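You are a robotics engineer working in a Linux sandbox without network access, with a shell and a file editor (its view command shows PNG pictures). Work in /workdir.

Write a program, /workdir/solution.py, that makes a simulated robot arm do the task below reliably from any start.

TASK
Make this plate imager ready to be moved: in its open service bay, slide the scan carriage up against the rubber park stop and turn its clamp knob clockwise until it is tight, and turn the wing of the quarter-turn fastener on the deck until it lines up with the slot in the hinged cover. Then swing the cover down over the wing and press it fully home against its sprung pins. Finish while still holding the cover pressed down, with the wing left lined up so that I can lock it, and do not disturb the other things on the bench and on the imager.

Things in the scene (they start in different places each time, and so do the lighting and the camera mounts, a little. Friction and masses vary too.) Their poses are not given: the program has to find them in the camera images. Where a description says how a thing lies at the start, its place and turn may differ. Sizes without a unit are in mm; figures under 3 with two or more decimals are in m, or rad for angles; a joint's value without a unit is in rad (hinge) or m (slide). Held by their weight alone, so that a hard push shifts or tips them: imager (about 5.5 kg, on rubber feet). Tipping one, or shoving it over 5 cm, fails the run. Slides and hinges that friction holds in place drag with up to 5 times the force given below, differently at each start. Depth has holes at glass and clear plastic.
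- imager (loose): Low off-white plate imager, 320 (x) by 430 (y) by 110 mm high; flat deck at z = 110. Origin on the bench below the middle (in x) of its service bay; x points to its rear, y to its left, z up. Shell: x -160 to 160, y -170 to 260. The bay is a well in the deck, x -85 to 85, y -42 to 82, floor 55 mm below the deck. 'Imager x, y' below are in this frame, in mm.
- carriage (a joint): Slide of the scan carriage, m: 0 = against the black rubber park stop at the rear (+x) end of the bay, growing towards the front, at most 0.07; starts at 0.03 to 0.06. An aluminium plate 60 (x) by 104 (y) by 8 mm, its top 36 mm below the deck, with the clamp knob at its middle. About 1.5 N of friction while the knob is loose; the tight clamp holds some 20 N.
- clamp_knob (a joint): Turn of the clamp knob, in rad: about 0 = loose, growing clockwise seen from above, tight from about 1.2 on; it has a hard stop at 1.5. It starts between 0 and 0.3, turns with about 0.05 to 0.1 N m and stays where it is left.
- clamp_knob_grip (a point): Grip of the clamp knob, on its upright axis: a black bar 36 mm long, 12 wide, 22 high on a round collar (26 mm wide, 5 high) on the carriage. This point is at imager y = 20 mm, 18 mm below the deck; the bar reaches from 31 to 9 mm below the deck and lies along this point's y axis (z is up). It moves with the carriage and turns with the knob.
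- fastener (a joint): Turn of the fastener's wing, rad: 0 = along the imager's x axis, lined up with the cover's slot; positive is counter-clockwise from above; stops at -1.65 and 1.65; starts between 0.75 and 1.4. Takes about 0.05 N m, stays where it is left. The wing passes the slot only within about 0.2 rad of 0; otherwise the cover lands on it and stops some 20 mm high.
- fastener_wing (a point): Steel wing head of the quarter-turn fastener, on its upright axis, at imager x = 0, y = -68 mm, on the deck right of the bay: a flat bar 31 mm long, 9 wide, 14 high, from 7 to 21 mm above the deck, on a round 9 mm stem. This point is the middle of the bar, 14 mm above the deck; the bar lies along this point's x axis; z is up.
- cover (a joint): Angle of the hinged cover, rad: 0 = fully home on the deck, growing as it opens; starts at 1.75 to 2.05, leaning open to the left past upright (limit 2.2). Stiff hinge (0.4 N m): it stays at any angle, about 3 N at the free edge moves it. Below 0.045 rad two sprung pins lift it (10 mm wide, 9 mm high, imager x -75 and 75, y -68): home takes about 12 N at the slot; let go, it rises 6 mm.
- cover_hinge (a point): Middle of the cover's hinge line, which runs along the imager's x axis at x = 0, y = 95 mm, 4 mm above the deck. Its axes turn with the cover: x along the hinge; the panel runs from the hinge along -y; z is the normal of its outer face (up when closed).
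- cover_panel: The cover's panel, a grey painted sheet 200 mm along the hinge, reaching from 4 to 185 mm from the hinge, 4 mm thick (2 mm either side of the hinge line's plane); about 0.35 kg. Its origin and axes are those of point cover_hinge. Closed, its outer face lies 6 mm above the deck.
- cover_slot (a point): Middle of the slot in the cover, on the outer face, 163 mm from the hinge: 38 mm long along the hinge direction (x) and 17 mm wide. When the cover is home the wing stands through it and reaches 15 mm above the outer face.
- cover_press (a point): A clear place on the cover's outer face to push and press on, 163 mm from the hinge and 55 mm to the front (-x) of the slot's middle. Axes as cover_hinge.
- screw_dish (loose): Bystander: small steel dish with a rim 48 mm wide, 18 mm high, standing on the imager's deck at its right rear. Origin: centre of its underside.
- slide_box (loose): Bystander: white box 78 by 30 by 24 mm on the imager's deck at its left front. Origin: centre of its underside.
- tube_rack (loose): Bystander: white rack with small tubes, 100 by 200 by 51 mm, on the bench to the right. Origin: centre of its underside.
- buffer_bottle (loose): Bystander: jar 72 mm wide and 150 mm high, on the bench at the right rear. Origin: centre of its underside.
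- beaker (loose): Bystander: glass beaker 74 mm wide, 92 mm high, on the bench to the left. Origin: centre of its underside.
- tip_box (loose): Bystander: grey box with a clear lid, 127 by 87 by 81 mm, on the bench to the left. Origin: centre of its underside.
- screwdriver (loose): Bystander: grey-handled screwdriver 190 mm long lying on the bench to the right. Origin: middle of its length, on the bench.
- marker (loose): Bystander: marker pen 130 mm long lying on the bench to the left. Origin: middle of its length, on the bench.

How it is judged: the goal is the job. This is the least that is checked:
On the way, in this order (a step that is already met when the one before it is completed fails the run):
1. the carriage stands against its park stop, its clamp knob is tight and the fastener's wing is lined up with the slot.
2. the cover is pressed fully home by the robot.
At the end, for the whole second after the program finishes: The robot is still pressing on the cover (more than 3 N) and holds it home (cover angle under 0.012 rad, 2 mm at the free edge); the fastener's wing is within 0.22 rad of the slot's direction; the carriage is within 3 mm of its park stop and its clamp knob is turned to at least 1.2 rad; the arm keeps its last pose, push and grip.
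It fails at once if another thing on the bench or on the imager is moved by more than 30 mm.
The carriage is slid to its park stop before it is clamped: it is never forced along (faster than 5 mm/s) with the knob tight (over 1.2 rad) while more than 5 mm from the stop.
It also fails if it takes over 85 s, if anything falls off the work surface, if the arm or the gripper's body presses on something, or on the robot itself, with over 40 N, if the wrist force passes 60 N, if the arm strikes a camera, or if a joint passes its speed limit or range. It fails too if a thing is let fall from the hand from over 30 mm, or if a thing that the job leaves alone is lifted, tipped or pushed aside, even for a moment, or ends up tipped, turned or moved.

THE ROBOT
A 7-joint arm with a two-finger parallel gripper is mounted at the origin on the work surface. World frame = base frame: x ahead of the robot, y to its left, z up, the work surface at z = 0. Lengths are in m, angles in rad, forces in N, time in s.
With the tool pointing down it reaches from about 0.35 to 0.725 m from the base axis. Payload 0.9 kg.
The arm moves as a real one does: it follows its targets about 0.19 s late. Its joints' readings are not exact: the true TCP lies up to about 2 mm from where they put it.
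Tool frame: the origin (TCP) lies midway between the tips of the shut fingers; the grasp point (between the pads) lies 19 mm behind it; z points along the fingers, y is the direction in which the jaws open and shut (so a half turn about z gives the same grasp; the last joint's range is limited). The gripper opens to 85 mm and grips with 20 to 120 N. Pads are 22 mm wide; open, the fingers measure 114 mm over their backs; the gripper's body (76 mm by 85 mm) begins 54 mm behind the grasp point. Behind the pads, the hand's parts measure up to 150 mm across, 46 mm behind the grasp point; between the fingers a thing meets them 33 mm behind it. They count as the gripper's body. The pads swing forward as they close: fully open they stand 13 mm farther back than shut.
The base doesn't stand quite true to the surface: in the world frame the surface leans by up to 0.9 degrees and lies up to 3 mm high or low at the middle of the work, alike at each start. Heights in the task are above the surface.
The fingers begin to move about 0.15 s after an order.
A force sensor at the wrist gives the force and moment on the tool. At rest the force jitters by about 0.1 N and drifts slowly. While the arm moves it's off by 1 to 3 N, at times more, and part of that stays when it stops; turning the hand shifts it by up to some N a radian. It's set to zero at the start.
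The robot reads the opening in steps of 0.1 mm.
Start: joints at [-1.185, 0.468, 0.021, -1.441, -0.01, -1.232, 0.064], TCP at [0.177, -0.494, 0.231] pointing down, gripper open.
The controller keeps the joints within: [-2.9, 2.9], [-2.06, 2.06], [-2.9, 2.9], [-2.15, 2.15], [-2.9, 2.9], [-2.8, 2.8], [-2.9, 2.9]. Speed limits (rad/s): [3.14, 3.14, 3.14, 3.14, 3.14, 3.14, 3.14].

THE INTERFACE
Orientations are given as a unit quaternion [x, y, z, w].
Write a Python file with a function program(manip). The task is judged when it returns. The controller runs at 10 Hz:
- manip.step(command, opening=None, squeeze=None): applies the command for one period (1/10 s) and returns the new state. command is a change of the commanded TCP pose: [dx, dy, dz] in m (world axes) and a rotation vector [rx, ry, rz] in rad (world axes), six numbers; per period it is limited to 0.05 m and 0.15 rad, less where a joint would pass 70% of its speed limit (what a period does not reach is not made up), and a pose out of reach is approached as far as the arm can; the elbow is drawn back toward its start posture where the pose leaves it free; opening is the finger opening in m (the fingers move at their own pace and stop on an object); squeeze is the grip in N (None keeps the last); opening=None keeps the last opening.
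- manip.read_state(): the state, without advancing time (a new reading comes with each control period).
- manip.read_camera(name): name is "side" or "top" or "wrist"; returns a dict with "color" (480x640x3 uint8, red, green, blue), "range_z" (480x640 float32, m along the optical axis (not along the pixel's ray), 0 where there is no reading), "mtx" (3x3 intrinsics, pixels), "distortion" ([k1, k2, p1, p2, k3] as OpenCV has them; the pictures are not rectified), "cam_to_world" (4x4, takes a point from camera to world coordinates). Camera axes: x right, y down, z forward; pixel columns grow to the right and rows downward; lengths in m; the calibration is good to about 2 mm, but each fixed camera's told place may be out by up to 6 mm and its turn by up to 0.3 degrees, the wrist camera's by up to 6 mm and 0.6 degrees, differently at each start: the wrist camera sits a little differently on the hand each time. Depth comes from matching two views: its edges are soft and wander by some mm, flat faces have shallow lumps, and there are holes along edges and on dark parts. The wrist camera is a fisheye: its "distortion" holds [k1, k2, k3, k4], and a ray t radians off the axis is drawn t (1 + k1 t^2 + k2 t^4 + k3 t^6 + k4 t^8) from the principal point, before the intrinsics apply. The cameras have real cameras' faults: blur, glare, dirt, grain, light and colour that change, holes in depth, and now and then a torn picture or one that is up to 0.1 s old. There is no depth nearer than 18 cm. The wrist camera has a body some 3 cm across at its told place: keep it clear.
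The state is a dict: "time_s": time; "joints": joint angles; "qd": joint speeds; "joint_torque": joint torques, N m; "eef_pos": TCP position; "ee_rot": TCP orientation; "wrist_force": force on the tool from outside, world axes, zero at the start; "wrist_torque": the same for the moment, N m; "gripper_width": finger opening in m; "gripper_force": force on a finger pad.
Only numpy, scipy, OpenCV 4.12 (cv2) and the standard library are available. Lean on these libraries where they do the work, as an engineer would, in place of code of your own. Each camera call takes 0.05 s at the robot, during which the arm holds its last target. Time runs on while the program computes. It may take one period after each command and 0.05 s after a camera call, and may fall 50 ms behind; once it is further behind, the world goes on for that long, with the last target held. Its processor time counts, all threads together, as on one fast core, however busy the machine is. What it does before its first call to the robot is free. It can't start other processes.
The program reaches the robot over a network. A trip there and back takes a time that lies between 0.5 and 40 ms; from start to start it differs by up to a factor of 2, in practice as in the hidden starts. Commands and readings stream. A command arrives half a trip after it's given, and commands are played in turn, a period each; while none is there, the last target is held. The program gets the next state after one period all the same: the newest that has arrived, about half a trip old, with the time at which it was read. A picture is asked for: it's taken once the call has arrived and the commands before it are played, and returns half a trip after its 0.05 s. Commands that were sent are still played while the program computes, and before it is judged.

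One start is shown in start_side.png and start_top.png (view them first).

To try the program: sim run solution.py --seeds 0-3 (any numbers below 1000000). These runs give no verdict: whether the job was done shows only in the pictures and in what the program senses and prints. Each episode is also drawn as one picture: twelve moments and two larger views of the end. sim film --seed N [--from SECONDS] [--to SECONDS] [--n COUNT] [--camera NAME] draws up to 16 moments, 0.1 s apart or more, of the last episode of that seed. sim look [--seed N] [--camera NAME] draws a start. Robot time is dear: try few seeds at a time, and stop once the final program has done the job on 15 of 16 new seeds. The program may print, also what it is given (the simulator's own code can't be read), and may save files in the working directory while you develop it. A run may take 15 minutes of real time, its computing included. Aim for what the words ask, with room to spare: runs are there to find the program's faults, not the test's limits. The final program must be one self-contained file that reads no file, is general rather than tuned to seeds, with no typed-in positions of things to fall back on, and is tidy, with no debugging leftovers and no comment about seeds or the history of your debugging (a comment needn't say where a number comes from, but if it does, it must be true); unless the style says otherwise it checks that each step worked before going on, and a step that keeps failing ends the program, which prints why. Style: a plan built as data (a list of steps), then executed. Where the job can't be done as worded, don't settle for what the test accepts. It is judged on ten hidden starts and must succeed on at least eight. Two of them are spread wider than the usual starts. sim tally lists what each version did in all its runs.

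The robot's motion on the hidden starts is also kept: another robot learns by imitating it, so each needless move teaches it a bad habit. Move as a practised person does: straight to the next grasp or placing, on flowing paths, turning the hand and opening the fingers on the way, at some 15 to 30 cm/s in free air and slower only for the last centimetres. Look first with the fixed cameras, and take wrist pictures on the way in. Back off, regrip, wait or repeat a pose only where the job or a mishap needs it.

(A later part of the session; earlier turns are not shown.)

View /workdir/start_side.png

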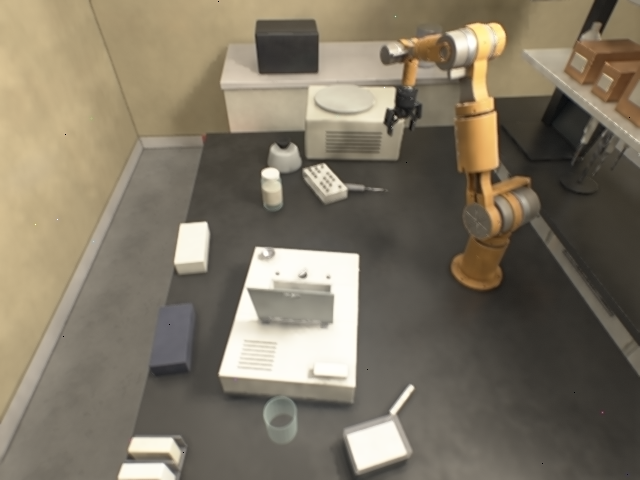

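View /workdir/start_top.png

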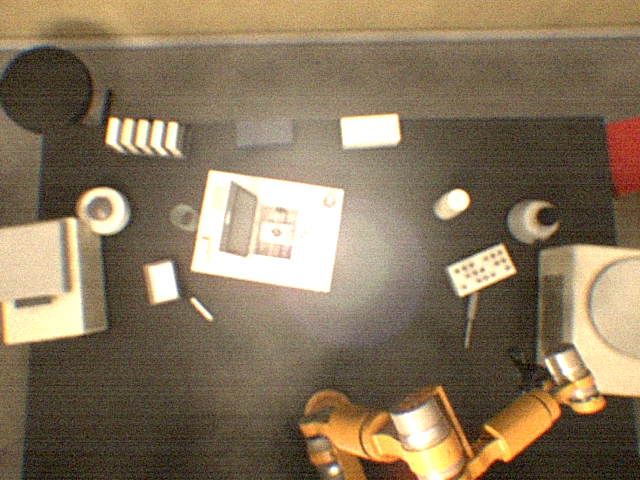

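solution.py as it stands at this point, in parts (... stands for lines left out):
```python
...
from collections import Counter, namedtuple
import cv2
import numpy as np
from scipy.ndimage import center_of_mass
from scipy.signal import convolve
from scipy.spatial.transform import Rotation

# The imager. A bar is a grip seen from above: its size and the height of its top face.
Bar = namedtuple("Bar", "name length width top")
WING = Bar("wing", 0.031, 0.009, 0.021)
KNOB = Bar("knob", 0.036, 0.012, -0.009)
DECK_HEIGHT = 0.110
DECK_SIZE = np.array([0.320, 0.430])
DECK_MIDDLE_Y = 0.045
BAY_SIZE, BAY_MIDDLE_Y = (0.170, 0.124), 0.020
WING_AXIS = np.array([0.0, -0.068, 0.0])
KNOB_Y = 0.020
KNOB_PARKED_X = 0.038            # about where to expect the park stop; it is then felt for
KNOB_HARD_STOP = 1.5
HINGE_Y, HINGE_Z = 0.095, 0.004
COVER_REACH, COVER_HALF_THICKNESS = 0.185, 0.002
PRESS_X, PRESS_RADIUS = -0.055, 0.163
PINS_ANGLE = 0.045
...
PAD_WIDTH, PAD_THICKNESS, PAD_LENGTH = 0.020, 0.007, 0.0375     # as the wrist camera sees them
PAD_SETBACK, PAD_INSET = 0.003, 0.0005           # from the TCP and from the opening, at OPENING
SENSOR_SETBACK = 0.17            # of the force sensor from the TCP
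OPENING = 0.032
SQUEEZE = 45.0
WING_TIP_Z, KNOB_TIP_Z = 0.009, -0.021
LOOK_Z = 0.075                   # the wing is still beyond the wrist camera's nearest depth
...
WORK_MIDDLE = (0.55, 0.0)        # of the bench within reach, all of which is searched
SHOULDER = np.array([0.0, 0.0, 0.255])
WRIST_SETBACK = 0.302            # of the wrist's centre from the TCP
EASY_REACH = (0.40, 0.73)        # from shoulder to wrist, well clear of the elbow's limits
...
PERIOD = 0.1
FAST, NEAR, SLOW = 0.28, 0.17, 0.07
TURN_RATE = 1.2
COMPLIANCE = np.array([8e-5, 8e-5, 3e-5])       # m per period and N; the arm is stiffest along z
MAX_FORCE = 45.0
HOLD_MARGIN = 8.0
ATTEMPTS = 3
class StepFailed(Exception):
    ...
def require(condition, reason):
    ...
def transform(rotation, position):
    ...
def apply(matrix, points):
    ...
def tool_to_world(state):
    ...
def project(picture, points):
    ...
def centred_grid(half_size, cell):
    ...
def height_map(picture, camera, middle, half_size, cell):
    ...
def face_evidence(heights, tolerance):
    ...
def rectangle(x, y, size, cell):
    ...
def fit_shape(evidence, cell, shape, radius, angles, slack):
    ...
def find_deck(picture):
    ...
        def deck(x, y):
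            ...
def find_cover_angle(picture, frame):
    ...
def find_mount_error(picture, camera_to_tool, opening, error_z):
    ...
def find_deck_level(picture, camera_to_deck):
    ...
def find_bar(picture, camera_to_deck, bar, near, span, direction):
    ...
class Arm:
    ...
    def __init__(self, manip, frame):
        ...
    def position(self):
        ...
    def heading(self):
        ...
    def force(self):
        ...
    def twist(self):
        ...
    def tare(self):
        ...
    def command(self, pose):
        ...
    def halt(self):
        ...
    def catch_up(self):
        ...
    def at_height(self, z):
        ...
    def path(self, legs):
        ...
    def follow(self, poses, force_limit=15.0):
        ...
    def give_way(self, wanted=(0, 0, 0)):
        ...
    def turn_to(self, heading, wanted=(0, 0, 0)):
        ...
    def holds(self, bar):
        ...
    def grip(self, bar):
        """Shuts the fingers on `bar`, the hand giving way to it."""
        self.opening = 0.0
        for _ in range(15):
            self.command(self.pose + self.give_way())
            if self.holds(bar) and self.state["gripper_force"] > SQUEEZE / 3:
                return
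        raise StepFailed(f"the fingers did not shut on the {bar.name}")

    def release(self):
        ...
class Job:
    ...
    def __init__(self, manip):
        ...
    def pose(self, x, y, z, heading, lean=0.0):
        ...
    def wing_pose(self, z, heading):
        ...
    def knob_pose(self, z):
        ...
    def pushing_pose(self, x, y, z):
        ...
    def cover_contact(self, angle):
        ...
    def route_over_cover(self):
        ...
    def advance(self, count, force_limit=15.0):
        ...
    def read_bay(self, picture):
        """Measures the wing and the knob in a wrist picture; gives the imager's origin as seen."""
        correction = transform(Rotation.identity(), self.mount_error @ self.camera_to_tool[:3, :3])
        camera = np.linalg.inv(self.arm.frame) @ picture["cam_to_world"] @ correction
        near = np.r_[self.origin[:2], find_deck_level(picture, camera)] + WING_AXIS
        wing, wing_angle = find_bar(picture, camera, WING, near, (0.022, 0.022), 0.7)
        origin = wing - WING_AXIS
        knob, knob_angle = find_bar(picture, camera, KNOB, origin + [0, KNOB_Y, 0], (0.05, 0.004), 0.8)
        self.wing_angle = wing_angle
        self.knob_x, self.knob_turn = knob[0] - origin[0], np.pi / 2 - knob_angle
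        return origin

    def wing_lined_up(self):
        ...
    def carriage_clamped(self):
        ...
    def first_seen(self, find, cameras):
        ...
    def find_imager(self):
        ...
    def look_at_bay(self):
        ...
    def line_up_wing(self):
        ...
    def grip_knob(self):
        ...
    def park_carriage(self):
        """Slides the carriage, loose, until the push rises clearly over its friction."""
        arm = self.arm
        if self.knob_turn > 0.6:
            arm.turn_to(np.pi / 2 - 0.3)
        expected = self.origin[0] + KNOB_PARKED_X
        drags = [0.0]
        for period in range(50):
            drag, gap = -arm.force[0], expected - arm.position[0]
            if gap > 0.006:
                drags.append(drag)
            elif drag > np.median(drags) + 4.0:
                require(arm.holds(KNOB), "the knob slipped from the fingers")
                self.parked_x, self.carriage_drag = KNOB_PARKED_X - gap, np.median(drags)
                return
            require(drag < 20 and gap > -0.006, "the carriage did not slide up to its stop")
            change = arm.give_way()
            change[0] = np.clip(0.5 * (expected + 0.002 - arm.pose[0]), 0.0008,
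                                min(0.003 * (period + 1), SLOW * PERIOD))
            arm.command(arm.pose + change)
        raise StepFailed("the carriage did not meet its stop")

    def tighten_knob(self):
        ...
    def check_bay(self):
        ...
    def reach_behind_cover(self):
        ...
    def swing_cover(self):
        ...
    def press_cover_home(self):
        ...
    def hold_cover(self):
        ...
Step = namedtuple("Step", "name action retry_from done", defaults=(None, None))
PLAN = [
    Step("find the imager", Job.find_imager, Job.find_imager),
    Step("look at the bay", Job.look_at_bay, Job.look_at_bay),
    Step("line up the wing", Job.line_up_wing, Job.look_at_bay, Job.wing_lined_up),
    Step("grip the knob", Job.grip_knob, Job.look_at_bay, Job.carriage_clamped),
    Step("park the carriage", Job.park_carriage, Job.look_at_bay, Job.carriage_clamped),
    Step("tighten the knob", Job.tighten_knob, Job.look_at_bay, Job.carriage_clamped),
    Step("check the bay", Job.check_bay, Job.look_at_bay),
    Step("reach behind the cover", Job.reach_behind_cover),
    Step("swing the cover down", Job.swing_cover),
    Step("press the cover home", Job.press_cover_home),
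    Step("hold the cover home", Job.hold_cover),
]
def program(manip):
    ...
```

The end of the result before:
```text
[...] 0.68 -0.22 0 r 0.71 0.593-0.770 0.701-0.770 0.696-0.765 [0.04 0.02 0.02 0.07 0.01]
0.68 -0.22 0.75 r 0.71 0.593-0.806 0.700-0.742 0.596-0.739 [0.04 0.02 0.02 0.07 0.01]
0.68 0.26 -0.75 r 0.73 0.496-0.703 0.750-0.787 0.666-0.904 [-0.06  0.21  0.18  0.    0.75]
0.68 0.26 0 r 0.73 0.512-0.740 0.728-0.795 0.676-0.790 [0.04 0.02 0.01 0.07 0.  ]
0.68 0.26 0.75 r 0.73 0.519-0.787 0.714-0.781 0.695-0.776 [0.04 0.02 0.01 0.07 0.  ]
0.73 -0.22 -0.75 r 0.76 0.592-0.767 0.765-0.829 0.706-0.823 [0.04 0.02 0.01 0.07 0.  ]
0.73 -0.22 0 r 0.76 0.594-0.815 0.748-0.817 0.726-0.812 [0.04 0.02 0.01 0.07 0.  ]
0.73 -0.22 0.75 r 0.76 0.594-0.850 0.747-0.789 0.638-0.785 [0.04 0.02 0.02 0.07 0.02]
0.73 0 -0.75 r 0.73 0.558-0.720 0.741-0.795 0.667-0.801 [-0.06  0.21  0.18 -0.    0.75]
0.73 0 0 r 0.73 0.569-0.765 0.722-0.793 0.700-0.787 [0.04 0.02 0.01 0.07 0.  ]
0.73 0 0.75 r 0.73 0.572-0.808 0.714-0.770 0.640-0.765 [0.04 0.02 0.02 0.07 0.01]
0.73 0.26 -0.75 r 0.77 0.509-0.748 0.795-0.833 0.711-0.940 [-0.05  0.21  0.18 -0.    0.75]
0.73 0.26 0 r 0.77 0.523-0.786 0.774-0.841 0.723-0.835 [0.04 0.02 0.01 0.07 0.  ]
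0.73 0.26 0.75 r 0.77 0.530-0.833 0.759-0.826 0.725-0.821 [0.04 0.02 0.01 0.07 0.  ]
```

```bash
cd /workdir; sed -i 's/near, (0.022, 0.022), 0.7/near, (0.028, 0.028), 0.7/' solution.py; cat > dev/inject.py <<'E'
st={'n':0,'p':0}
T=sol.Arm.turn_to;A=sol.Job.read_bay
def turn(self,h,wanted=(0,0,0)):
    st['n']+=1
    r=T(self,h,wanted)
    if st['n']==1 and self.frame[0,3]>0:   # leave the wing crooked, unnoticed
        T(self,0.45);self.release();self.opening=sol.OPENING
        for _ in range(3):self.command(self.pose)
        self.follow(self.path([(self.at_height(.04),.17),(np.r_[self.pose[:2],.04,0,0],.17)]))
        H=sol.Arm.holds
        def once(s,b): sol.Arm.holds=H;return True
        sol.Arm.holds=once
    return r
sol.Arm.turn_to=turn
def park(job,orig=sol.PLAN[4].action):
    st['p']+=1
    if st['p']==1: job.carriage_drag=-2.;return      # skip the slide once
    orig(job)
sol.PLAN[4]=sol.PLAN[4]._replace(action=park)
E
sim run dev/run.py --seeds 11 | grep -v -e drawn -e printed
cat > dev/inject.py <<'E'
st={'n':0}
A=sol.Job.read_bay
def rb(self,p):
    st['n']+=1
    if st['n']==1: raise sol.StepFailed('injected bad picture')
    o=A(self,p)
    if st['n']==2: return o+[0.017*np.sin(self.wing_angle),-0.017*np.cos(self.wing_angle),0]   # a finger lands on the wing
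    return o
sol.Job.read_bay=rb
F=sol.find_mount_error
sol.find_mount_error=lambda p,c,w,z:np.array([0,0,z])   # pads unreadable throughout
E
sim run dev/run.py --seeds 1 | grep -v -e drawn -e printed; rm dev/inject.py
```

```text
seed 11: ran (33.72 s, 0.05 s of it while the program computed)
  peaks (forces smoothed over 0.04 s; joint_speed as a share of its limit): {'wrist_N': 26.35, 'joint_speed': 0.38}
      0.3 find the imager          o [0.0, 0.0, 0.0] wing None knob None None | pos [-386.2, -441.4, 120.9] -1.046 f [0. 0. 0.]
      2.9 look at the bay          o [10.1, -0.0, 0.0] wing 1.197 knob -5.4 0.259 | pos [-18.0, -78.5, 82.8] 1.065 f [ 0.9 -0.   0.9]
      7.9 line up the wing         o [10.1, -1.5, 0.0] wing 1.197 knob -5.4 0.259 | pos [-1.9, -68.0, 44.1] 0.021 f [-0.6 -0.3 -1.1]
     10.1 grip the knob            o [10.1, -1.5, 0.0] wing 1.197 knob -5.4 0.259 | pos [-5.8, 20.0, -20.2] 1.312 f [-1.2  0.2  9. ]
     12.3 tighten the knob         o [10.1, -1.5, 0.0] wing 1.197 knob -5.4 0.259 | pos [-5.3, 19.1, -19.5] 0.019 f [-0.5 -0.4  1.1]
     13.4 check the bay            o [10.1, -1.5, 0.0] wing 0.449 knob -3.4 1.519 | pos [8.4, 30.9, 104.9] -0.002 f [ 0.3 -0.3  0.7]
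    Trying again: could not check the bay: the wing is at 0.45 rad, the knob at 1.52 rad, the carriage 0.041 m off its stop.
     14.9 look at the bay          o [10.4, 0.5, 0.0] wing 0.438 knob -2.9 1.51 | pos [-7.9, -77.4, 82.3] 0.791 f [-0.3  0.4  0.4]
     17.4 line up the wing         o [10.4, 0.7, 0.0] wing 0.438 knob -2.9 1.51 | pos [-1.3, -67.2, 9.9] 0.001 f [-0.1 -1.  -0. ]
     19.0 grip the knob            o [10.4, 0.7, 0.0] wing 0.438 knob -2.9 1.51 | pos [-2.7, 19.9, -19.6] 0.059 f [-2.9  2.   8.6]
     21.7 park the carriage        o [10.4, 0.7, 0.0] wing 0.438 knob -2.9 1.51 | pos [37.9, 20.6, -19.5] 1.272 f [-10.    2.   -3.7]
     23.8 tighten the knob         o [10.4, 0.7, 0.0] wing 0.438 knob -2.9 1.51 | pos [42.2, 19.6, -17.8] 0.018 f [ 0.2 -0.2  0.3]
     24.6 check the bay            o [10.4, 0.7, 0.0] wing 0.027 knob 37.2 1.514 | pos [33.9, 21.1, 41.3] 0.011 f [0.6 0.9 0.5]
     25.7 reach behind the cover   o [10.4, 0.7, 0.0] wing 0.027 knob 37.2 1.514 | pos [-54.7, 159.5, 208.3] -0.0 f [-0.6  1.2  0.5]
     28.7 swing the cover down     o [10.4, 0.7, 0.0] wing 0.027 knob 37.2 1.514 | pos [-53.8, -63.8, 22.1] -0.0 f [0.8 4.7 3.8]
     30.5 press the cover home     o [10.4, 0.7, 0.0] wing 0.027 knob 37.2 1.514 | pos [-54.3, -67.7, 7.9] -0.0 f [-4.4  7.8 22. ]
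     30.9 hold the cover home      o [10.4, 0.7, 0.0] wing 0.027 knob 37.2 1.514 | pos [-54.3, -67.7, 7.8] 0.0 f [-2.3  7.8 23.6]
    The carriage is parked and clamped, the wing is lined up and the cover is held home.
    after F [23.5 23.5 23.9 24.7 25.  24.1 24.4 25.1] z [7.8 7.8] homeF 15.463930257589041 drag 3.8738583432381044
    tag 64_-13 yaw -0.18 cover 1.8474256992340088 mount [ 0.00416667 -0.00054167 -0.00093974]
1 run
seed 1: ran (27.44 s, 0.07 s of it while the program computed)
  peaks (forces smoothed over 0.04 s; joint_speed as a share of its limit): {'wrist_N': 57.05, 'joint_speed': 0.34}
      0.3 find the imager          o [0.0, 0.0, 0.0] wing None knob None None | pos [-293.7, -640.2, 120.9] -0.976 f [0. 0. 0.]
      3.3 look at the bay          o [0.0, 0.0, 0.0] wing None knob None None | pos [-7.9, -79.7, 82.4] 1.066 f [ 0.3  2.1 -0.5]
    Trying again: could not look at the bay: injected bad picture.
      4.1 look at the bay          o [23.0, -6.1, 0.0] wing 1.281 knob -14.8 0.072 | pos [-31.7, -72.0, 79.9] 0.887 f [-0.6  1.7 -0.3]
      5.5 line up the wing         o [23.0, -6.1, 0.0] wing 1.281 knob -14.8 0.072 | pos [-9.5, -64.4, 10.9] 1.285 f [-33.2   4.8  40.1]
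    Trying again: could not line up the wing: too much force on the hand.
      7.2 look at the bay          o [7.5, -3.9, 0.0] wing 1.293 knob -15.4 0.039 | pos [12.4, -82.9, 75.1] 1.298 f [-0.5  0.1  0.6]
     10.4 line up the wing         o [10.0, -3.8, 0.0] wing 1.293 knob -15.4 0.039 | pos [1.5, -65.7, 9.1] 0.004 f [ 1.7 -0.7  0. ]
     13.0 grip the knob            o [10.0, -3.8, 0.0] wing 1.293 knob -15.4 0.039 | pos [-13.9, 20.9, -19.7] 1.534 f [ 4.2 -0.7  5.1]
     15.3 park the carriage        o [10.0, -3.8, 0.0] wing 1.293 knob -15.4 0.039 | pos [40.6, 20.8, -19.7] 1.536 f [-11.1   0.6   5.2]
     17.7 tighten the knob         o [10.0, -3.8, 0.0] wing 1.293 knob -15.4 0.039 | pos [44.5, 19.3, -19.1] 0.024 f [ 1.4 -0.2 -0.1]
     18.5 check the bay            o [10.0, -3.8, 0.0] wing 0.002 knob 37.9 1.522 | pos [39.1, 20.4, 43.9] 0.013 f [ 2.8 -1.5 -0.5]
     19.6 reach behind the cover   o [10.0, -3.8, 0.0] wing 0.002 knob 37.9 1.522 | pos [-53.6, 147.4, 211.9] -0.0 f [ 0.7 -0.9  1.4]
     22.5 swing the cover down     o [10.0, -3.8, 0.0] wing 0.002 knob 37.9 1.522 | pos [-54.2, -61.6, 22.4] 0.003 f [1.4 3.8 4.2]
     24.2 press the cover home     o [10.0, -3.8, 0.0] wing 0.002 knob 37.9 1.522 | pos [-54.7, -66.3, 6.8] 0.002 f [-4.5  4.7 21.5]
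     24.6 hold the cover home      o [10.0, -3.8, 0.0] wing 0.002 knob 37.9 1.522 | pos [-54.7, -66.3, 6.8] 0.003 f [-4.8  4.9 24.9]
    The carriage is parked and clamped, the wing is lined up and the cover is held home.
    after F [25.5 26.2 27.4 26.3 25.9 25.9 25.8 25.3] z [6.8 6.8] homeF 15.274660291911289 drag 6.347851715695249
    tag 62_5 yaw -0.25 cover 1.7689207792282104 mount [0.         0.         0.00082685]
1 run
```

```bash
cd /workdir; python3 - <<'E'
s=open('solution.py').read()
a='''            self.command(self.pose + self.give_way())
            if self.holds(bar)'''
assert a in s
s=s.replace(a,'''            self.follow([self.pose + self.give_way()], force_limit=25.0)
            if self.holds(bar)''')
s=s.replace('''        expected = self.origin[0] + KNOB_PARKED_X''','''        expected = self.origin[0] + KNOB_PARKED_X''')
s=s.replace('''"""Slides the carriage, loose, until the push rises clearly over its friction."""''','''"""Slides the carriage until the push rises clearly over its friction. A knob that an
        earlier attempt has left tight is loosened first."""''')
s=s.replace("DECK_HEIGHT = 0.110\n","DECK_HEIGHT = 0.110              # taken as given: the cameras measure heights less well\n")
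open('solution.py','w').write(s)
E
cat solution.py; awk 'length>110' solution.py
```

```bash
cd /workdir; sim run solution.py --seeds 100-107 | grep -v printed
```

```text
"""Make the plate imager ready to be moved.

The fixed cameras find the imager and its cover; the wrist camera finds the wing and the knob;
the wrist force finds the park stop, the knob's hard stop and the cover's home position.

Lengths are in m. Unless said otherwise, places are in the deck frame: the imager's axes, with
the origin on the deck. A hand pose is (x, y, z, heading, lean): the TCP, the direction of the
hand's camera side, and how far the hand leans away from that side.
"""
from collections import Counter, namedtuple

import cv2
import numpy as np
from scipy.ndimage import center_of_mass
from scipy.signal import convolve
from scipy.spatial.transform import Rotation

# The imager. A bar is a grip seen from above: its size and the height of its top face.
Bar = namedtuple("Bar", "name length width top")
WING = Bar("wing", 0.031, 0.009, 0.021)
KNOB = Bar("knob", 0.036, 0.012, -0.009)
DECK_HEIGHT = 0.110              # taken as given: the cameras measure heights less well
DECK_SIZE = np.array([0.320, 0.430])
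DECK_MIDDLE_Y = 0.045
BAY_SIZE, BAY_MIDDLE_Y = (0.170, 0.124), 0.020
WING_AXIS = np.array([0.0, -0.068, 0.0])
KNOB_Y = 0.020
KNOB_PARKED_X = 0.038            # about where to expect the park stop; it is then felt for
KNOB_HARD_STOP = 1.5
HINGE_Y, HINGE_Z = 0.095, 0.004
COVER_REACH, COVER_HALF_THICKNESS = 0.185, 0.002
PRESS_X, PRESS_RADIUS = -0.055, 0.163
PINS_ANGLE = 0.045

# The hand.
PAD_WIDTH, PAD_THICKNESS, PAD_LENGTH = 0.020, 0.007, 0.0375     # as the wrist camera sees them
PAD_SETBACK, PAD_INSET = 0.003, 0.0005           # from the TCP and from the opening, at OPENING
SENSOR_SETBACK = 0.17            # of the force sensor from the TCP
OPENING = 0.032
SQUEEZE = 45.0
WING_TIP_Z, KNOB_TIP_Z = 0.009, -0.021
LOOK_Z = 0.075                   # the wing is still beyond the wrist camera's nearest depth

# The arm.
WORK_MIDDLE = (0.55, 0.0)        # of the bench within reach, all of which is searched
SHOULDER = np.array([0.0, 0.0, 0.255])
WRIST_SETBACK = 0.302            # of the wrist's centre from the TCP
EASY_REACH = (0.40, 0.73)        # from shoulder to wrist, well clear of the elbow's limits

# Motion.
PERIOD = 0.1
FAST, NEAR, SLOW = 0.28, 0.17, 0.07
TURN_RATE = 1.2
COMPLIANCE = np.array([8e-5, 8e-5, 3e-5])       # m per period and N; the arm is stiffest along z
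MAX_FORCE = 45.0
HOLD_MARGIN = 8.0
ATTEMPTS = 3


class StepFailed(Exception):
    """A step's own check found that it had not worked."""


def require(condition, reason):
    if not condition:
        raise StepFailed(reason)


def transform(rotation, position):
    matrix = np.eye(4)
    matrix[:3, :3], matrix[:3, 3] = rotation.as_matrix(), position
    return matrix


def apply(matrix, points):
    return points @ matrix[:3, :3].T + matrix[:3, 3]


def tool_to_world(state):
    return transform(Rotation.from_quat(state["ee_rot"]), state["eef_pos"])


# ---------------------------------------------------------------- pictures

def project(picture, points):
    """Pixels of camera-frame points, laid out as the points are."""
    matrix, distortion = np.asarray(picture["mtx"]), np.asarray(picture["distortion"])
    if len(distortion) == 4:
        rays = (points[..., :2] / points[..., 2:]).reshape(1, -1, 2)
        pixels = cv2.fisheye.distortPoints(rays, matrix, distortion)
    else:
        pixels = cv2.projectPoints(points.reshape(-1, 3), np.zeros(3), np.zeros(3), matrix, distortion)[0]
    return pixels.reshape(*points.shape[:-1], 2).astype(np.float32)


def centred_grid(half_size, cell):
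    return np.meshgrid(*(np.arange(-round(half / cell), round(half / cell) + 1) * cell
                         for half in half_size))


def height_map(picture, camera, middle, half_size, cell):
    """A level grid around `middle`: how far above it the thing seen through each cell lies, NaN
    where there is no depth. `camera` is the camera's pose in the frame of `middle`."""
    x, y = centred_grid(half_size, cell)
    points = apply(np.linalg.inv(camera), np.dstack([x, y, 0 * x]) + middle)
    depth = cv2.remap(picture["range_z"], project(picture, points), None, cv2.INTER_NEAREST)
    depth = np.where(depth > 0, depth, np.nan)
    return (1 - depth / points[..., 2]) * (camera[2, 3] - middle[2])


def face_evidence(heights, tolerance):
    """1 where a face lies at the grid's level, -1 where the view goes on below it, else 0."""
    return (np.abs(heights) <= tolerance).astype(np.float32) - (heights < -tolerance)


def rectangle(x, y, size, cell):
    """1 inside a rectangle around the origin and 0 outside, with an edge one cell wide."""
    return np.clip(0.5 - np.maximum(np.abs(x) - size[0] / 2, np.abs(y) - size[1] / 2) / cell, 0, 1)


def fit_shape(evidence, cell, shape, radius, angles, slack):
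    """Slides and turns the weights `shape(x, y)` over `evidence`. Gives the shift from its middle
    and the angle, as means of the fits within `slack` of the best, and the best score (up to 1)."""
    x, y = centred_grid((radius, radius), cell)
    scores = []
    for cos, sin in zip(np.cos(angles), np.sin(angles)):
        weights = shape(x * cos + y * sin, y * cos - x * sin).astype(np.float32)
        scores.append(cv2.matchTemplate(evidence, weights / np.abs(weights).sum(), cv2.TM_CCORR))
    scores = np.array(scores)
    merit = np.maximum(scores - scores.max() + slack, 0)
    turn, row, column = center_of_mass(merit)
    shift = (np.array([column, row]) - (np.array(scores.shape[:0:-1]) - 1) / 2) * cell
    return np.r_[shift, 0], np.interp(turn, np.arange(len(angles)), angles), scores.max()


def find_deck(picture):
    """The deck frame, from the deck's outline and its bay in a fixed camera's depth."""
    middle, yaw = np.r_[WORK_MIDDLE, DECK_HEIGHT], 0.0
    radius = 0.3
    for span, cell, turns in ((0.35, 0.01, np.linspace(-1.5, 1.5, 51)),
                              (0.02, 0.004, np.linspace(-0.06, 0.06, 13))):
        def deck(x, y):
            face = (rectangle(x, y, DECK_SIZE, cell)
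                    - rectangle(x, y - BAY_MIDDLE_Y + DECK_MIDDLE_Y, BAY_SIZE, cell))
            return 2 * face - rectangle(x, y, DECK_SIZE + 0.04, cell)

        heights = height_map(picture, np.asarray(picture["cam_to_world"]), middle,
                             (radius + span,) * 2, cell)
        shift, yaw, score = fit_shape(face_evidence(heights, 0.028), cell, deck, radius, yaw + turns, 0.02)
        middle = middle + shift
    require(score > 0.5, "no deck with an open bay in the picture")
    turn = Rotation.from_euler("z", yaw)
    return transform(turn, middle - turn.apply([0, DECK_MIDDLE_Y, 0]))


def find_cover_angle(picture, frame):
    """The slope of the open cover's panel in a fixed camera's depth."""
    rows, columns = 2 * np.array(np.nonzero(picture["range_z"][::2, ::2]))
    rays = cv2.undistortPoints(np.c_[columns, rows][:, None].astype(float),
                               np.asarray(picture["mtx"]), np.asarray(picture["distortion"]))[:, 0]
    points = np.c_[rays, np.ones(len(rays))] * picture["range_z"][rows, columns, None]
    x, y, z = apply(np.linalg.inv(frame) @ picture["cam_to_world"], points).T
    panel = (np.abs(x) < 0.08) & (np.abs(y - HINGE_Y - 0.04) < 0.08) & (z > 0.045) & (z < 0.15)
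    require(panel.sum() > 40, "the open cover is not in the picture")
    dy, dz = cv2.fitLine(np.c_[y, z][panel].astype(np.float32), cv2.DIST_L1, 0, 1e-4, 1e-3)[:2, 0]
    angle = float(np.arctan2(dz, -dy) % np.pi)
    require(1.55 < angle < 2.3, f"the cover seems to stand at {angle:.2f} rad")
    return angle


def find_mount_error(picture, camera_to_tool, opening, error_z):
    """The camera's offset from its told place on the hand (tool frame), given its part along z:
    the one that lays the outline of the two pads on the dark-to-bright edges of the picture.
    If the outline is unclear, x and y stay zero and the hand centres itself by touch alone."""
    x, inner = PAD_WIDTH / 2, opening / 2 - PAD_INSET
    outer = inner + PAD_THICKNESS
    outlines = ([(x, -outer, 0), (x, -inner, 0), (-x, -inner, 0), (-x, -inner, -PAD_LENGTH)],
                [(-x, inner, 0), (x, inner, 0), (x, outer, 0), (x, outer, -0.008)])
    tool_to_camera = np.linalg.inv(camera_to_tool)
    points, normals = [], []
    for corners in np.array(outlines) - [0, 0, PAD_SETBACK]:
        for start, end in zip(corners, corners[1:]):
            edge = apply(tool_to_camera, np.linspace(start, end, 12)[1:-1])
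            pixels = project(picture, edge)
            du, dv = pixels[-1] - pixels[0]
            points.append(edge)
            normals.append(np.tile([dv, -du] / np.hypot(du, dv), (len(edge), 1)))
    points, normals = np.vstack(points), np.vstack(normals)

    grey = cv2.cvtColor(picture["color"], cv2.COLOR_RGB2GRAY).astype(np.float32)
    grey = cv2.GaussianBlur(cv2.log(grey + 10), (0, 0), 1.2)
    gradient = cv2.merge([cv2.Sobel(grey, -1, 1, 0), cv2.Sobel(grey, -1, 0, 1)])
    grid = np.mgrid[-1:1:25j, -1:1:25j, 0:1].reshape(3, -1).T
    best = unshifted = np.array([0, 0, error_z])
    for span in (0.011, 0.0015):
        offsets = best + span * grid
        shifted = points - (offsets @ camera_to_tool[:3, :3])[:, None]
        slopes = cv2.remap(gradient, project(picture, shifted), None, cv2.INTER_LINEAR)
        scores = np.tanh((slopes * normals).sum(axis=2)).mean(axis=1)
        best = offsets[scores.argmax()]
    return best if scores.max() > 0.5 else unshifted


def find_deck_level(picture, camera_to_deck):
    """The height of the deck around the wing."""
    heights = height_map(picture, camera_to_deck, WING_AXIS - [0, 0.02, 0], (0.09, 0.035), 0.003)
    heights = heights[np.abs(heights) < 0.03]
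    require(len(heights) > 50, "no depth on the deck in the wrist picture")
    return np.median(heights)


def find_bar(picture, camera_to_deck, bar, near, span, direction):
    """The foot (on the deck's level) and the direction of a bar that stands within `span` of
    `near` and within a right angle of `direction`. Holes in the depth count for nothing."""
    cell = 0.0005
    radius = bar.length / 2 + 0.002
    heights = height_map(picture, camera_to_deck, near + [0, 0, bar.top], np.add(span, radius), cell)
    evidence = face_evidence(heights, 0.005)
    for turns in (np.linspace(-1.5, 1.5, 16), np.linspace(-0.24, 0.24, 13)):
        shift, direction, score = fit_shape(
            evidence, cell, lambda x, y: rectangle(x, y, (bar.length, bar.width), cell),
            radius, direction + turns, 0.05)
    require(score > 0.4, f"the {bar.name} is not clear in the wrist picture")
    return near + shift, direction


# ---------------------------------------------------------------- the arm

class Arm:
    """Commands hand poses in the deck frame and reads the state in it."""

    def __init__(self, manip, frame):
        self.manip, self.frame = manip, frame
        self.axes = Rotation.from_matrix(frame[:3, :3])
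        self.state = manip.read_state()
        self.rotation = Rotation.from_quat(self.state["ee_rot"])
        self.pose = np.r_[self.position, self.heading, 0.0]
        self.opening = OPENING
        self.tare()

    @property
    def position(self):
        return self.axes.inv().apply(self.state["eef_pos"] - self.frame[:3, 3])

    @property
    def heading(self):
        x, y, _ = (self.axes.inv() * Rotation.from_quat(self.state["ee_rot"])).apply([1, 0, 0])
        return np.arctan2(y, x)

    @property
    def force(self):
        return self.axes.inv().apply(self.state["wrist_force"] - self.force_zero)

    @property
    def twist(self):
        """The moment on the hand about the upright axis through the TCP."""
        lever = self.rotation.apply([0, 0, -SENSOR_SETBACK])
        moment = np.cross(lever, self.state["wrist_force"] - self.force_zero)
        return (self.state["wrist_torque"] - self.torque_zero + moment)[2]

    def tare(self):
        self.force_zero = np.array(self.state["wrist_force"])
        self.torque_zero = np.array(self.state["wrist_torque"])

    def command(self, pose):
        """One period toward `pose`."""
        pose = np.array(pose, float)
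        rotation = self.axes * Rotation.from_euler("ZYX", [pose[3], -pose[4], np.pi])
        change = np.r_[self.axes.apply(pose[:3] - self.pose[:3]),
                       (rotation * self.rotation.inv()).as_rotvec()]
        self.state = self.manip.step(change, opening=self.opening, squeeze=SQUEEZE)
        self.pose, self.rotation = pose, rotation

    def halt(self):
        """Takes back the part of the command that the hand has not reached."""
        self.command(np.r_[self.position, self.pose[3:]])

    def catch_up(self):
        """If the hand has fallen short of its pose, as it may at the end of its reach, lets it
        come to rest and goes on from where it is."""
        if np.linalg.norm(self.position[:2] - self.pose[:2]) > 0.006:
            for _ in range(4):
                self.command(self.pose)
            self.pose[:3] = self.position
            self.rotation = Rotation.from_quat(self.state["ee_rot"])

    def at_height(self, z):
        """The present pose at height `z`."""
        return np.r_[self.pose[:2], z, self.pose[3:]]

    def path(self, legs):
        """Poses, one a period, through `legs` of (pose, speed): from rest to rest, corners rounded."""
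        poses = np.array([self.pose] + [pose for pose, _ in legs], float)
        moves = np.diff(poses, axis=0)
        durations = np.maximum(np.linalg.norm(moves[:, :3], axis=1) / [speed for _, speed in legs],
                               np.linalg.norm(moves[:, 3:], axis=1) / TURN_RATE)
        times = np.r_[0, np.cumsum(durations + 1e-6)]
        ticks = np.linspace(0, times[-1], int(np.ceil(times[-1] / PERIOD)) + 1)
        samples = np.array([np.interp(ticks, times, column) for column in poses.T]).T
        steps = convolve(np.diff(samples, axis=0), [[0.2], [0.3], [0.3], [0.2]])
        return self.pose + np.cumsum(steps, axis=0)

    def follow(self, poses, force_limit=15.0):
        for pose in poses:
            self.command(pose)
            require(np.linalg.norm(self.force) < force_limit, "the hand met something on its way")

    def give_way(self, wanted=(0, 0, 0)):
        """A change of pose that eases the force on the hand toward `wanted`."""
        require(np.linalg.norm(self.force) < MAX_FORCE, "too much force on the hand")
        excess = self.force - wanted
        return np.r_[COMPLIANCE * (excess - np.clip(excess, -1.5, 1.5)), 0, 0]

    def turn_to(self, heading, wanted=(0, 0, 0)):
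        """Turns the gripped bar about its own axis, or until it resists; gives the twists felt."""
        twists = []
        for pose in self.path([(np.r_[self.pose[:3], heading, self.pose[4]], SLOW)]):
            self.command(np.r_[self.pose[:3], pose[3:]] + self.give_way(wanted))
            twists.append(self.twist)
            if abs(self.twist) > 1.0:
                break
        return twists

    def holds(self, bar):
        """Whether the (slightly squashed) pads lie flat on the sides of `bar`."""
        return -0.004 < self.state["gripper_width"] - bar.width < 0.001

    def grip(self, bar):
        """Shuts the fingers on `bar`, the hand giving way to it."""
        self.opening = 0.0
        for _ in range(15):
            self.follow([self.pose + self.give_way()], force_limit=25.0)
            if self.holds(bar) and self.state["gripper_force"] > SQUEEZE / 3:
                return
        raise StepFailed(f"the fingers did not shut on the {bar.name}")

    def release(self):
        self.opening = OPENING
        for _ in range(8):
            if self.state["gripper_width"] > OPENING / 2:
                return
            self.command(self.pose)
        raise StepFailed("the fingers did not open")


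# ---------------------------------------------------------------- the job

class Job:
    """The steps, and what they have learnt about the scene."""

    def __init__(self, manip):
        self.manip = manip
        self.arm = None
        self.camera_to_tool = None      # as told
        self.mount_error = None
        self.origin = np.zeros(3)       # the imager's origin as last measured, in the deck frame
        self.looks = 0
        self.wing_angle = None
        self.knob_x = None
        self.knob_turn = None
        self.parked_x = KNOB_PARKED_X
        self.carriage_drag = None
        self.cover_angle = None
        self.home_force = None
        self.route = None               # what is left of the path from the bay to the shut cover

    def pose(self, x, y, z, heading, lean=0.0):
        return np.r_[self.origin + [x, y, z], heading, lean]

    def wing_pose(self, z, heading):
        return self.pose(*WING_AXIS[:2], z, heading)

    def knob_pose(self, z):
        """The steeper the cover stands, the more the hand leans to keep its camera off it."""
        lean = np.interp(self.cover_angle, [1.75, 2.0], [0.18, 0.0])
        return self.pose(self.knob_x, KNOB_Y, z, np.pi / 2 - self.knob_turn, lean)

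    def pushing_pose(self, x, y, z):
        """A pose for work on the cover, with the least lean that keeps the wrist in easy reach."""
        leans = np.linspace(-0.3, 0.75, 106)
        wrists = self.origin + [x, y, z] + WRIST_SETBACK * np.c_[-np.sin(leans), 0 * leans, np.cos(leans)]
        reaches = np.linalg.norm(apply(self.arm.frame, wrists) - SHOULDER, axis=1)
        strain = np.abs(reaches - np.clip(reaches, *EASY_REACH))
        return self.pose(x, y, z, 0.0, leans[np.argmin(100 * strain + np.abs(leans))])

    def cover_contact(self, angle):
        """The TCP's (y, z) with the shut fingers on the cover's outer face, or on its top edge
        while it leans open."""
        sin, cos = np.sin(angle), np.cos(angle)
        y = HINGE_Y - PRESS_RADIUS * cos + (COVER_HALF_THICKNESS + PAD_THICKNESS) * sin
        overhang = (COVER_REACH - PRESS_RADIUS) * max(0, -cos)
        return y + overhang, HINGE_Z + PRESS_RADIUS * sin + COVER_HALF_THICKNESS * cos

    def route_over_cover(self):
        """One path: up out of the bay, over the cover's top edge, and down with it to the pins."""
        edge_y = HINGE_Y - COVER_REACH * np.cos(self.cover_angle)
        edge_z = HINGE_Z + COVER_REACH * np.sin(self.cover_angle)
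        y, z = self.cover_contact(self.cover_angle)
        legs = [(self.arm.at_height(self.origin[2] + WING.top + 0.015), NEAR),
                (self.pushing_pose(0.02, KNOB_Y, LOOK_Z + 0.01), FAST),
                (self.pushing_pose(-0.03, edge_y - 0.06, edge_z + 0.01), FAST),
                (self.pushing_pose(PRESS_X, edge_y - 0.02, edge_z + 0.028), FAST),
                (self.pushing_pose(PRESS_X, y + 0.025, edge_z + 0.028), NEAR),
                (self.pushing_pose(PRESS_X, y + 0.025, z), NEAR)]
        for angle in np.linspace(self.cover_angle, PINS_ANGLE + 0.01, 40):
            speed = np.interp(angle, [0.1, 0.6, self.cover_angle - 0.3, self.cover_angle],
                              [0.04, 0.2, 0.2, SLOW])
            legs.append((self.pushing_pose(PRESS_X, *self.cover_contact(angle)), speed))
        return self.arm.path(legs)

    def advance(self, count, force_limit=15.0):
        poses, self.route = self.route[:count], self.route[count:]
        self.arm.follow(poses, force_limit)

    def read_bay(self, picture):
        """Measures the wing and the knob in a wrist picture; gives the imager's origin as seen."""
        correction = transform(Rotation.identity(), self.mount_error @ self.camera_to_tool[:3, :3])
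        camera = np.linalg.inv(self.arm.frame) @ picture["cam_to_world"] @ correction
        near = np.r_[self.origin[:2], find_deck_level(picture, camera)] + WING_AXIS
        wing, wing_angle = find_bar(picture, camera, WING, near, (0.028, 0.028), 0.7)
        origin = wing - WING_AXIS
        knob, knob_angle = find_bar(picture, camera, KNOB, origin + [0, KNOB_Y, 0], (0.05, 0.004), 0.8)
        self.wing_angle = wing_angle
        self.knob_x, self.knob_turn = knob[0] - origin[0], np.pi / 2 - knob_angle
        return origin

    def wing_lined_up(self):
        return abs(self.wing_angle) < 0.15

    def carriage_clamped(self):
        return self.knob_x > self.parked_x - 0.003 and self.knob_turn > 1.3

    def first_seen(self, find, cameras):
        """What `find` makes of the first camera's picture, or else of the second's."""
        try:
            return find(self.manip.read_camera(cameras[0]))
        except StepFailed:
            return find(self.manip.read_camera(cameras[1]))

    def find_imager(self):
        frame = self.first_seen(find_deck, ("top", "side"))
        self.cover_angle = self.first_seen(lambda picture: find_cover_angle(picture, frame), ("side", "top"))
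        camera_to_world = self.manip.read_camera("wrist")["cam_to_world"]
        self.arm = Arm(self.manip, frame)
        self.camera_to_tool = np.linalg.inv(tool_to_world(self.arm.state)) @ camera_to_world

    def look_at_bay(self):
        """Comes in to just short of the wing, so that the fingers do not hide it. A repeated
        look is from another side, so that glare moves."""
        arm = self.arm
        heading = (1.07, 0.8, 1.3)[self.looks % 3]
        above = self.wing_pose(LOOK_Z, heading)
        above[:2] -= 0.012 * np.array([np.cos(heading), np.sin(heading)])
        self.looks += 1
        arm.release()
        if arm.pose[2] < above[2] - 0.01:
            legs = [(arm.at_height(above[2] - 0.02), NEAR), (above, NEAR)]
        elif np.linalg.norm((above - arm.pose)[:2]) > 0.1:
            legs = [(above + [0, 0, 0.02, 0, 0], FAST), (above, SLOW)]
        else:
            legs = [(above, NEAR)]
        arm.follow(arm.path(legs))
        arm.catch_up()
        picture = self.manip.read_camera("wrist")
        seen_level = find_deck_level(picture, np.linalg.inv(arm.frame) @ picture["cam_to_world"])
        self.mount_error = find_mount_error(picture, self.camera_to_tool,
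                                            arm.state["gripper_width"], seen_level)
        self.origin[:2] = self.read_bay(picture)[:2]

    def line_up_wing(self):
        arm = self.arm
        arm.tare()
        arm.follow(arm.path([(self.wing_pose(WING.top + 0.008, self.wing_angle), NEAR),
                             (self.wing_pose(WING_TIP_Z, self.wing_angle), SLOW)]))
        arm.grip(WING)
        arm.turn_to(0.0)
        for _ in range(2):
            arm.command(arm.pose + arm.give_way())
        require(arm.holds(WING) and abs(arm.heading) < 0.08, "the wing did not turn with the hand")
        # The grip tells the wing's place exactly across the bar, but only roughly along it.
        shift = (arm.position - WING_AXIS - self.origin)[:2]
        self.origin[:2] += shift - [np.clip(shift[0], -0.002, 0.002), 0]
        arm.release()

    def grip_knob(self):
        arm = self.arm
        clear = max(arm.pose[2], self.origin[2] + WING.top + 0.02)
        arm.follow(arm.path([(arm.at_height(clear), NEAR),
                             (self.knob_pose(0.02), FAST),
                             (self.knob_pose(KNOB.top + 0.005), NEAR),
                             (self.knob_pose(KNOB_TIP_Z), SLOW)]))
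        arm.tare()
        arm.grip(KNOB)

    def park_carriage(self):
        """Slides the carriage until the push rises clearly over its friction. A knob that an
        earlier attempt has left tight is loosened first."""
        arm = self.arm
        if self.knob_turn > 0.6:
            arm.turn_to(np.pi / 2 - 0.3)
        expected = self.origin[0] + KNOB_PARKED_X
        drags = [0.0]
        for period in range(50):
            drag, gap = -arm.force[0], expected - arm.position[0]
            if gap > 0.006:
                drags.append(drag)
            elif drag > np.median(drags) + 4.0:
                require(arm.holds(KNOB), "the knob slipped from the fingers")
                self.parked_x, self.carriage_drag = KNOB_PARKED_X - gap, np.median(drags)
                return
            require(drag < 20 and gap > -0.006, "the carriage did not slide up to its stop")
            change = arm.give_way()
            change[0] = np.clip(0.5 * (expected + 0.002 - arm.pose[0]), 0.0008,
                                min(0.003 * (period + 1), SLOW * PERIOD))
            arm.command(arm.pose + change)
        raise StepFailed("the carriage did not meet its stop")

    def tighten_knob(self):
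        """Turns the knob, the carriage kept against its stop, until the hard stop is felt."""
        arm = self.arm
        against_stop = (-self.carriage_drag - 2.0, 0, 0)
        friction = np.median(arm.turn_to(np.pi / 2 - KNOB_HARD_STOP + 0.02, against_stop)[-5:])
        for _ in range(10):
            if arm.twist > min(friction + 0.2, 0.9):
                break
            arm.command(arm.pose + arm.give_way(against_stop) - [0, 0, 0, 0.015, 0])
        require(arm.holds(KNOB) and np.pi / 2 - arm.heading > 1.3, "the knob did not turn tight")
        arm.release()

    def check_bay(self):
        """Looks back at the bay on the way up. If no picture can be read, the checks already made
        by touch stand."""
        self.route = self.route_over_cover()
        self.advance(np.argmax(self.route[:, 2] > self.origin[2] + LOOK_Z + 0.01))
        seen = False
        for _ in range(ATTEMPTS):
            self.advance(1)
            try:
                self.read_bay(self.manip.read_camera("wrist"))
            except StepFailed:
                continue
            if self.wing_lined_up() and self.carriage_clamped():
                return
            seen = True
        require(not seen, f"the wing is at {self.wing_angle:.2f} rad, the knob at "
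                f"{self.knob_turn:.2f} rad, the carriage {self.parked_x - self.knob_x:.3f} m off its stop")

    def reach_behind_cover(self):
        self.arm.opening = 0.0
        self.advance(np.argmax(self.route[:, 1]) + 1)

    def swing_cover(self):
        self.advance(len(self.route), force_limit=28.0)

    def press_cover_home(self):
        """Presses through the sprung pins until the force rises with no more travel."""
        arm = self.arm
        heights, pushes = [], []
        for _ in range(60):
            heights.append(arm.position[2] - self.origin[2] - self.cover_contact(0.0)[1])
            pushes.append(arm.force[2])
            self.home_force = pushes[np.argmax(np.array(heights) < heights[-1] + 0.0005)]
            if pushes[-1] > max(self.home_force + 5.0, 15.0):
                require(heights[-1] < 0.008, f"it stopped {heights[-1]:.3f} m high")
                return
            require(pushes[-1] < MAX_FORCE, "too much force on the hand")
            advance = np.interp(pushes[-1] - min(pushes), [2, 9], [0.0012, 0.0004])
            arm.command(arm.pose - [0, 0, advance, 0, 0])
        raise StepFailed("it did not come to rest on the deck")

    def hold_cover(self):
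        """Settles on a steady push, with a margin over the one that brought the cover home."""
        arm = self.arm
        wanted = self.home_force + HOLD_MARGIN
        errors = []
        arm.command(arm.at_height(max(arm.pose[2], arm.position[2] - 0.001)))
        for _ in range(30):
            errors.append(arm.force[2] - wanted)
            if len(errors) >= 4 and np.abs(errors[-4:]).max() < 3.0 and np.ptp(errors[-4:]) < 1.5:
                return
            arm.command(arm.pose + [0, 0, COMPLIANCE[2] * errors[-1], 0, 0])
        require(arm.force[2] > self.home_force, "the push on it did not settle")


# A step is skipped when `done` says so. After a failure the plan goes on from the step whose
# action is `retry_from`; without one, the failure ends the program.
Step = namedtuple("Step", "name action retry_from done", defaults=(None, None))

PLAN = [
    Step("find the imager", Job.find_imager, Job.find_imager),
    Step("look at the bay", Job.look_at_bay, Job.look_at_bay),
    Step("line up the wing", Job.line_up_wing, Job.look_at_bay, Job.wing_lined_up),
    Step("grip the knob", Job.grip_knob, Job.look_at_bay, Job.carriage_clamped),
    Step("park the carriage", Job.park_carriage, Job.look_at_bay, Job.carriage_clamped),
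    Step("tighten the knob", Job.tighten_knob, Job.look_at_bay, Job.carriage_clamped),
    Step("check the bay", Job.check_bay, Job.look_at_bay),
    Step("reach behind the cover", Job.reach_behind_cover),
    Step("swing the cover down", Job.swing_cover),
    Step("press the cover home", Job.press_cover_home),
    Step("hold the cover home", Job.hold_cover),
]


def program(manip):
    job = Job(manip)
    actions = [step.action for step in PLAN]
    failures = Counter()
    index = 0
    while index < len(PLAN):
        step = PLAN[index]
        try:
            if not (step.done and step.done(job)):
                step.action(job)
            index += 1
        except StepFailed as failure:
            if job.arm:
                job.arm.halt()
            failures[step.name] += 1
            if step.retry_from is None or failures[step.name] == ATTEMPTS:
                print(f"Stopped: could not {step.name}: {failure}.")
                return
            print(f"Trying again: could not {step.name}: {failure}.")
            index = actions.index(step.retry_from)
    print("The carriage is parked and clamped, the wing is lined up and the cover is held home.")
```

```text
seed 100: ran (20.99 s)
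  peaks (forces smoothed over 0.04 s; joint_speed as a share of its limit): {'wrist_N': 24.17, 'joint_speed': 0.32}
    The carriage is parked and clamped, the wing is lined up and the cover is held home.
seed 101: ran (21.28 s)
  peaks (forces smoothed over 0.04 s; joint_speed as a share of its limit): {'wrist_N': 29.82, 'joint_speed': 0.33}
    The carriage is parked and clamped, the wing is lined up and the cover is held home.
seed 102: ran (21.12 s)
  peaks (forces smoothed over 0.04 s; joint_speed as a share of its limit): {'wrist_N': 29.97, 'joint_speed': 0.32}
    The carriage is parked and clamped, the wing is lined up and the cover is held home.
seed 103: ran (21.54 s)
  peaks (forces smoothed over 0.04 s; joint_speed as a share of its limit): {'wrist_N': 31.24, 'joint_speed': 0.32}
    The carriage is parked and clamped, the wing is lined up and the cover is held home.
seed 104: ran (20.2 s)
  peaks (forces smoothed over 0.04 s; joint_speed as a share of its limit): {'wrist_N': 25.07, 'joint_speed': 0.32}
    The carriage is parked and clamped, the wing is lined up and the cover is held home.
seed 105: ran (21.42 s)
  peaks (forces smoothed over 0.04 s; joint_speed as a share of its limit): {'wrist_N': 30.82, 'joint_speed': 0.33}
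    The carriage is parked and clamped, the wing is lined up and the cover is held home.
seed 106: ran (21.83 s)
  peaks (forces smoothed over 0.04 s; joint_speed as a share of its limit): {'wrist_N': 23.61, 'joint_speed': 0.31}
    The carriage is parked and clamped, the wing is lined up and the cover is held home.
seed 107: ran (21.52 s)
  peaks (forces smoothed over 0.04 s; joint_speed as a share of its limit): {'wrist_N': 29.07, 'joint_speed': 0.3}
    The carriage is parked and clamped, the wing is lined up and the cover is held home.
seed 100 drawn, picture: /workdir/pics/film_30_100.png
seed 101 drawn, picture: /workdir/pics/film_30_101.png
seed 102 drawn, picture: /workdir/pics/film_30_102.png
seed 103 drawn, picture: /workdir/pics/film_30_103.png
seed 104 drawn, picture: /workdir/pics/film_30_104.png
seed 105 drawn, picture: /workdir/pics/film_30_105.png
seed 106 drawn, picture: /workdir/pics/film_30_106.png
seed 107 drawn, picture: /workdir/pics/film_30_107.png
8 run
```

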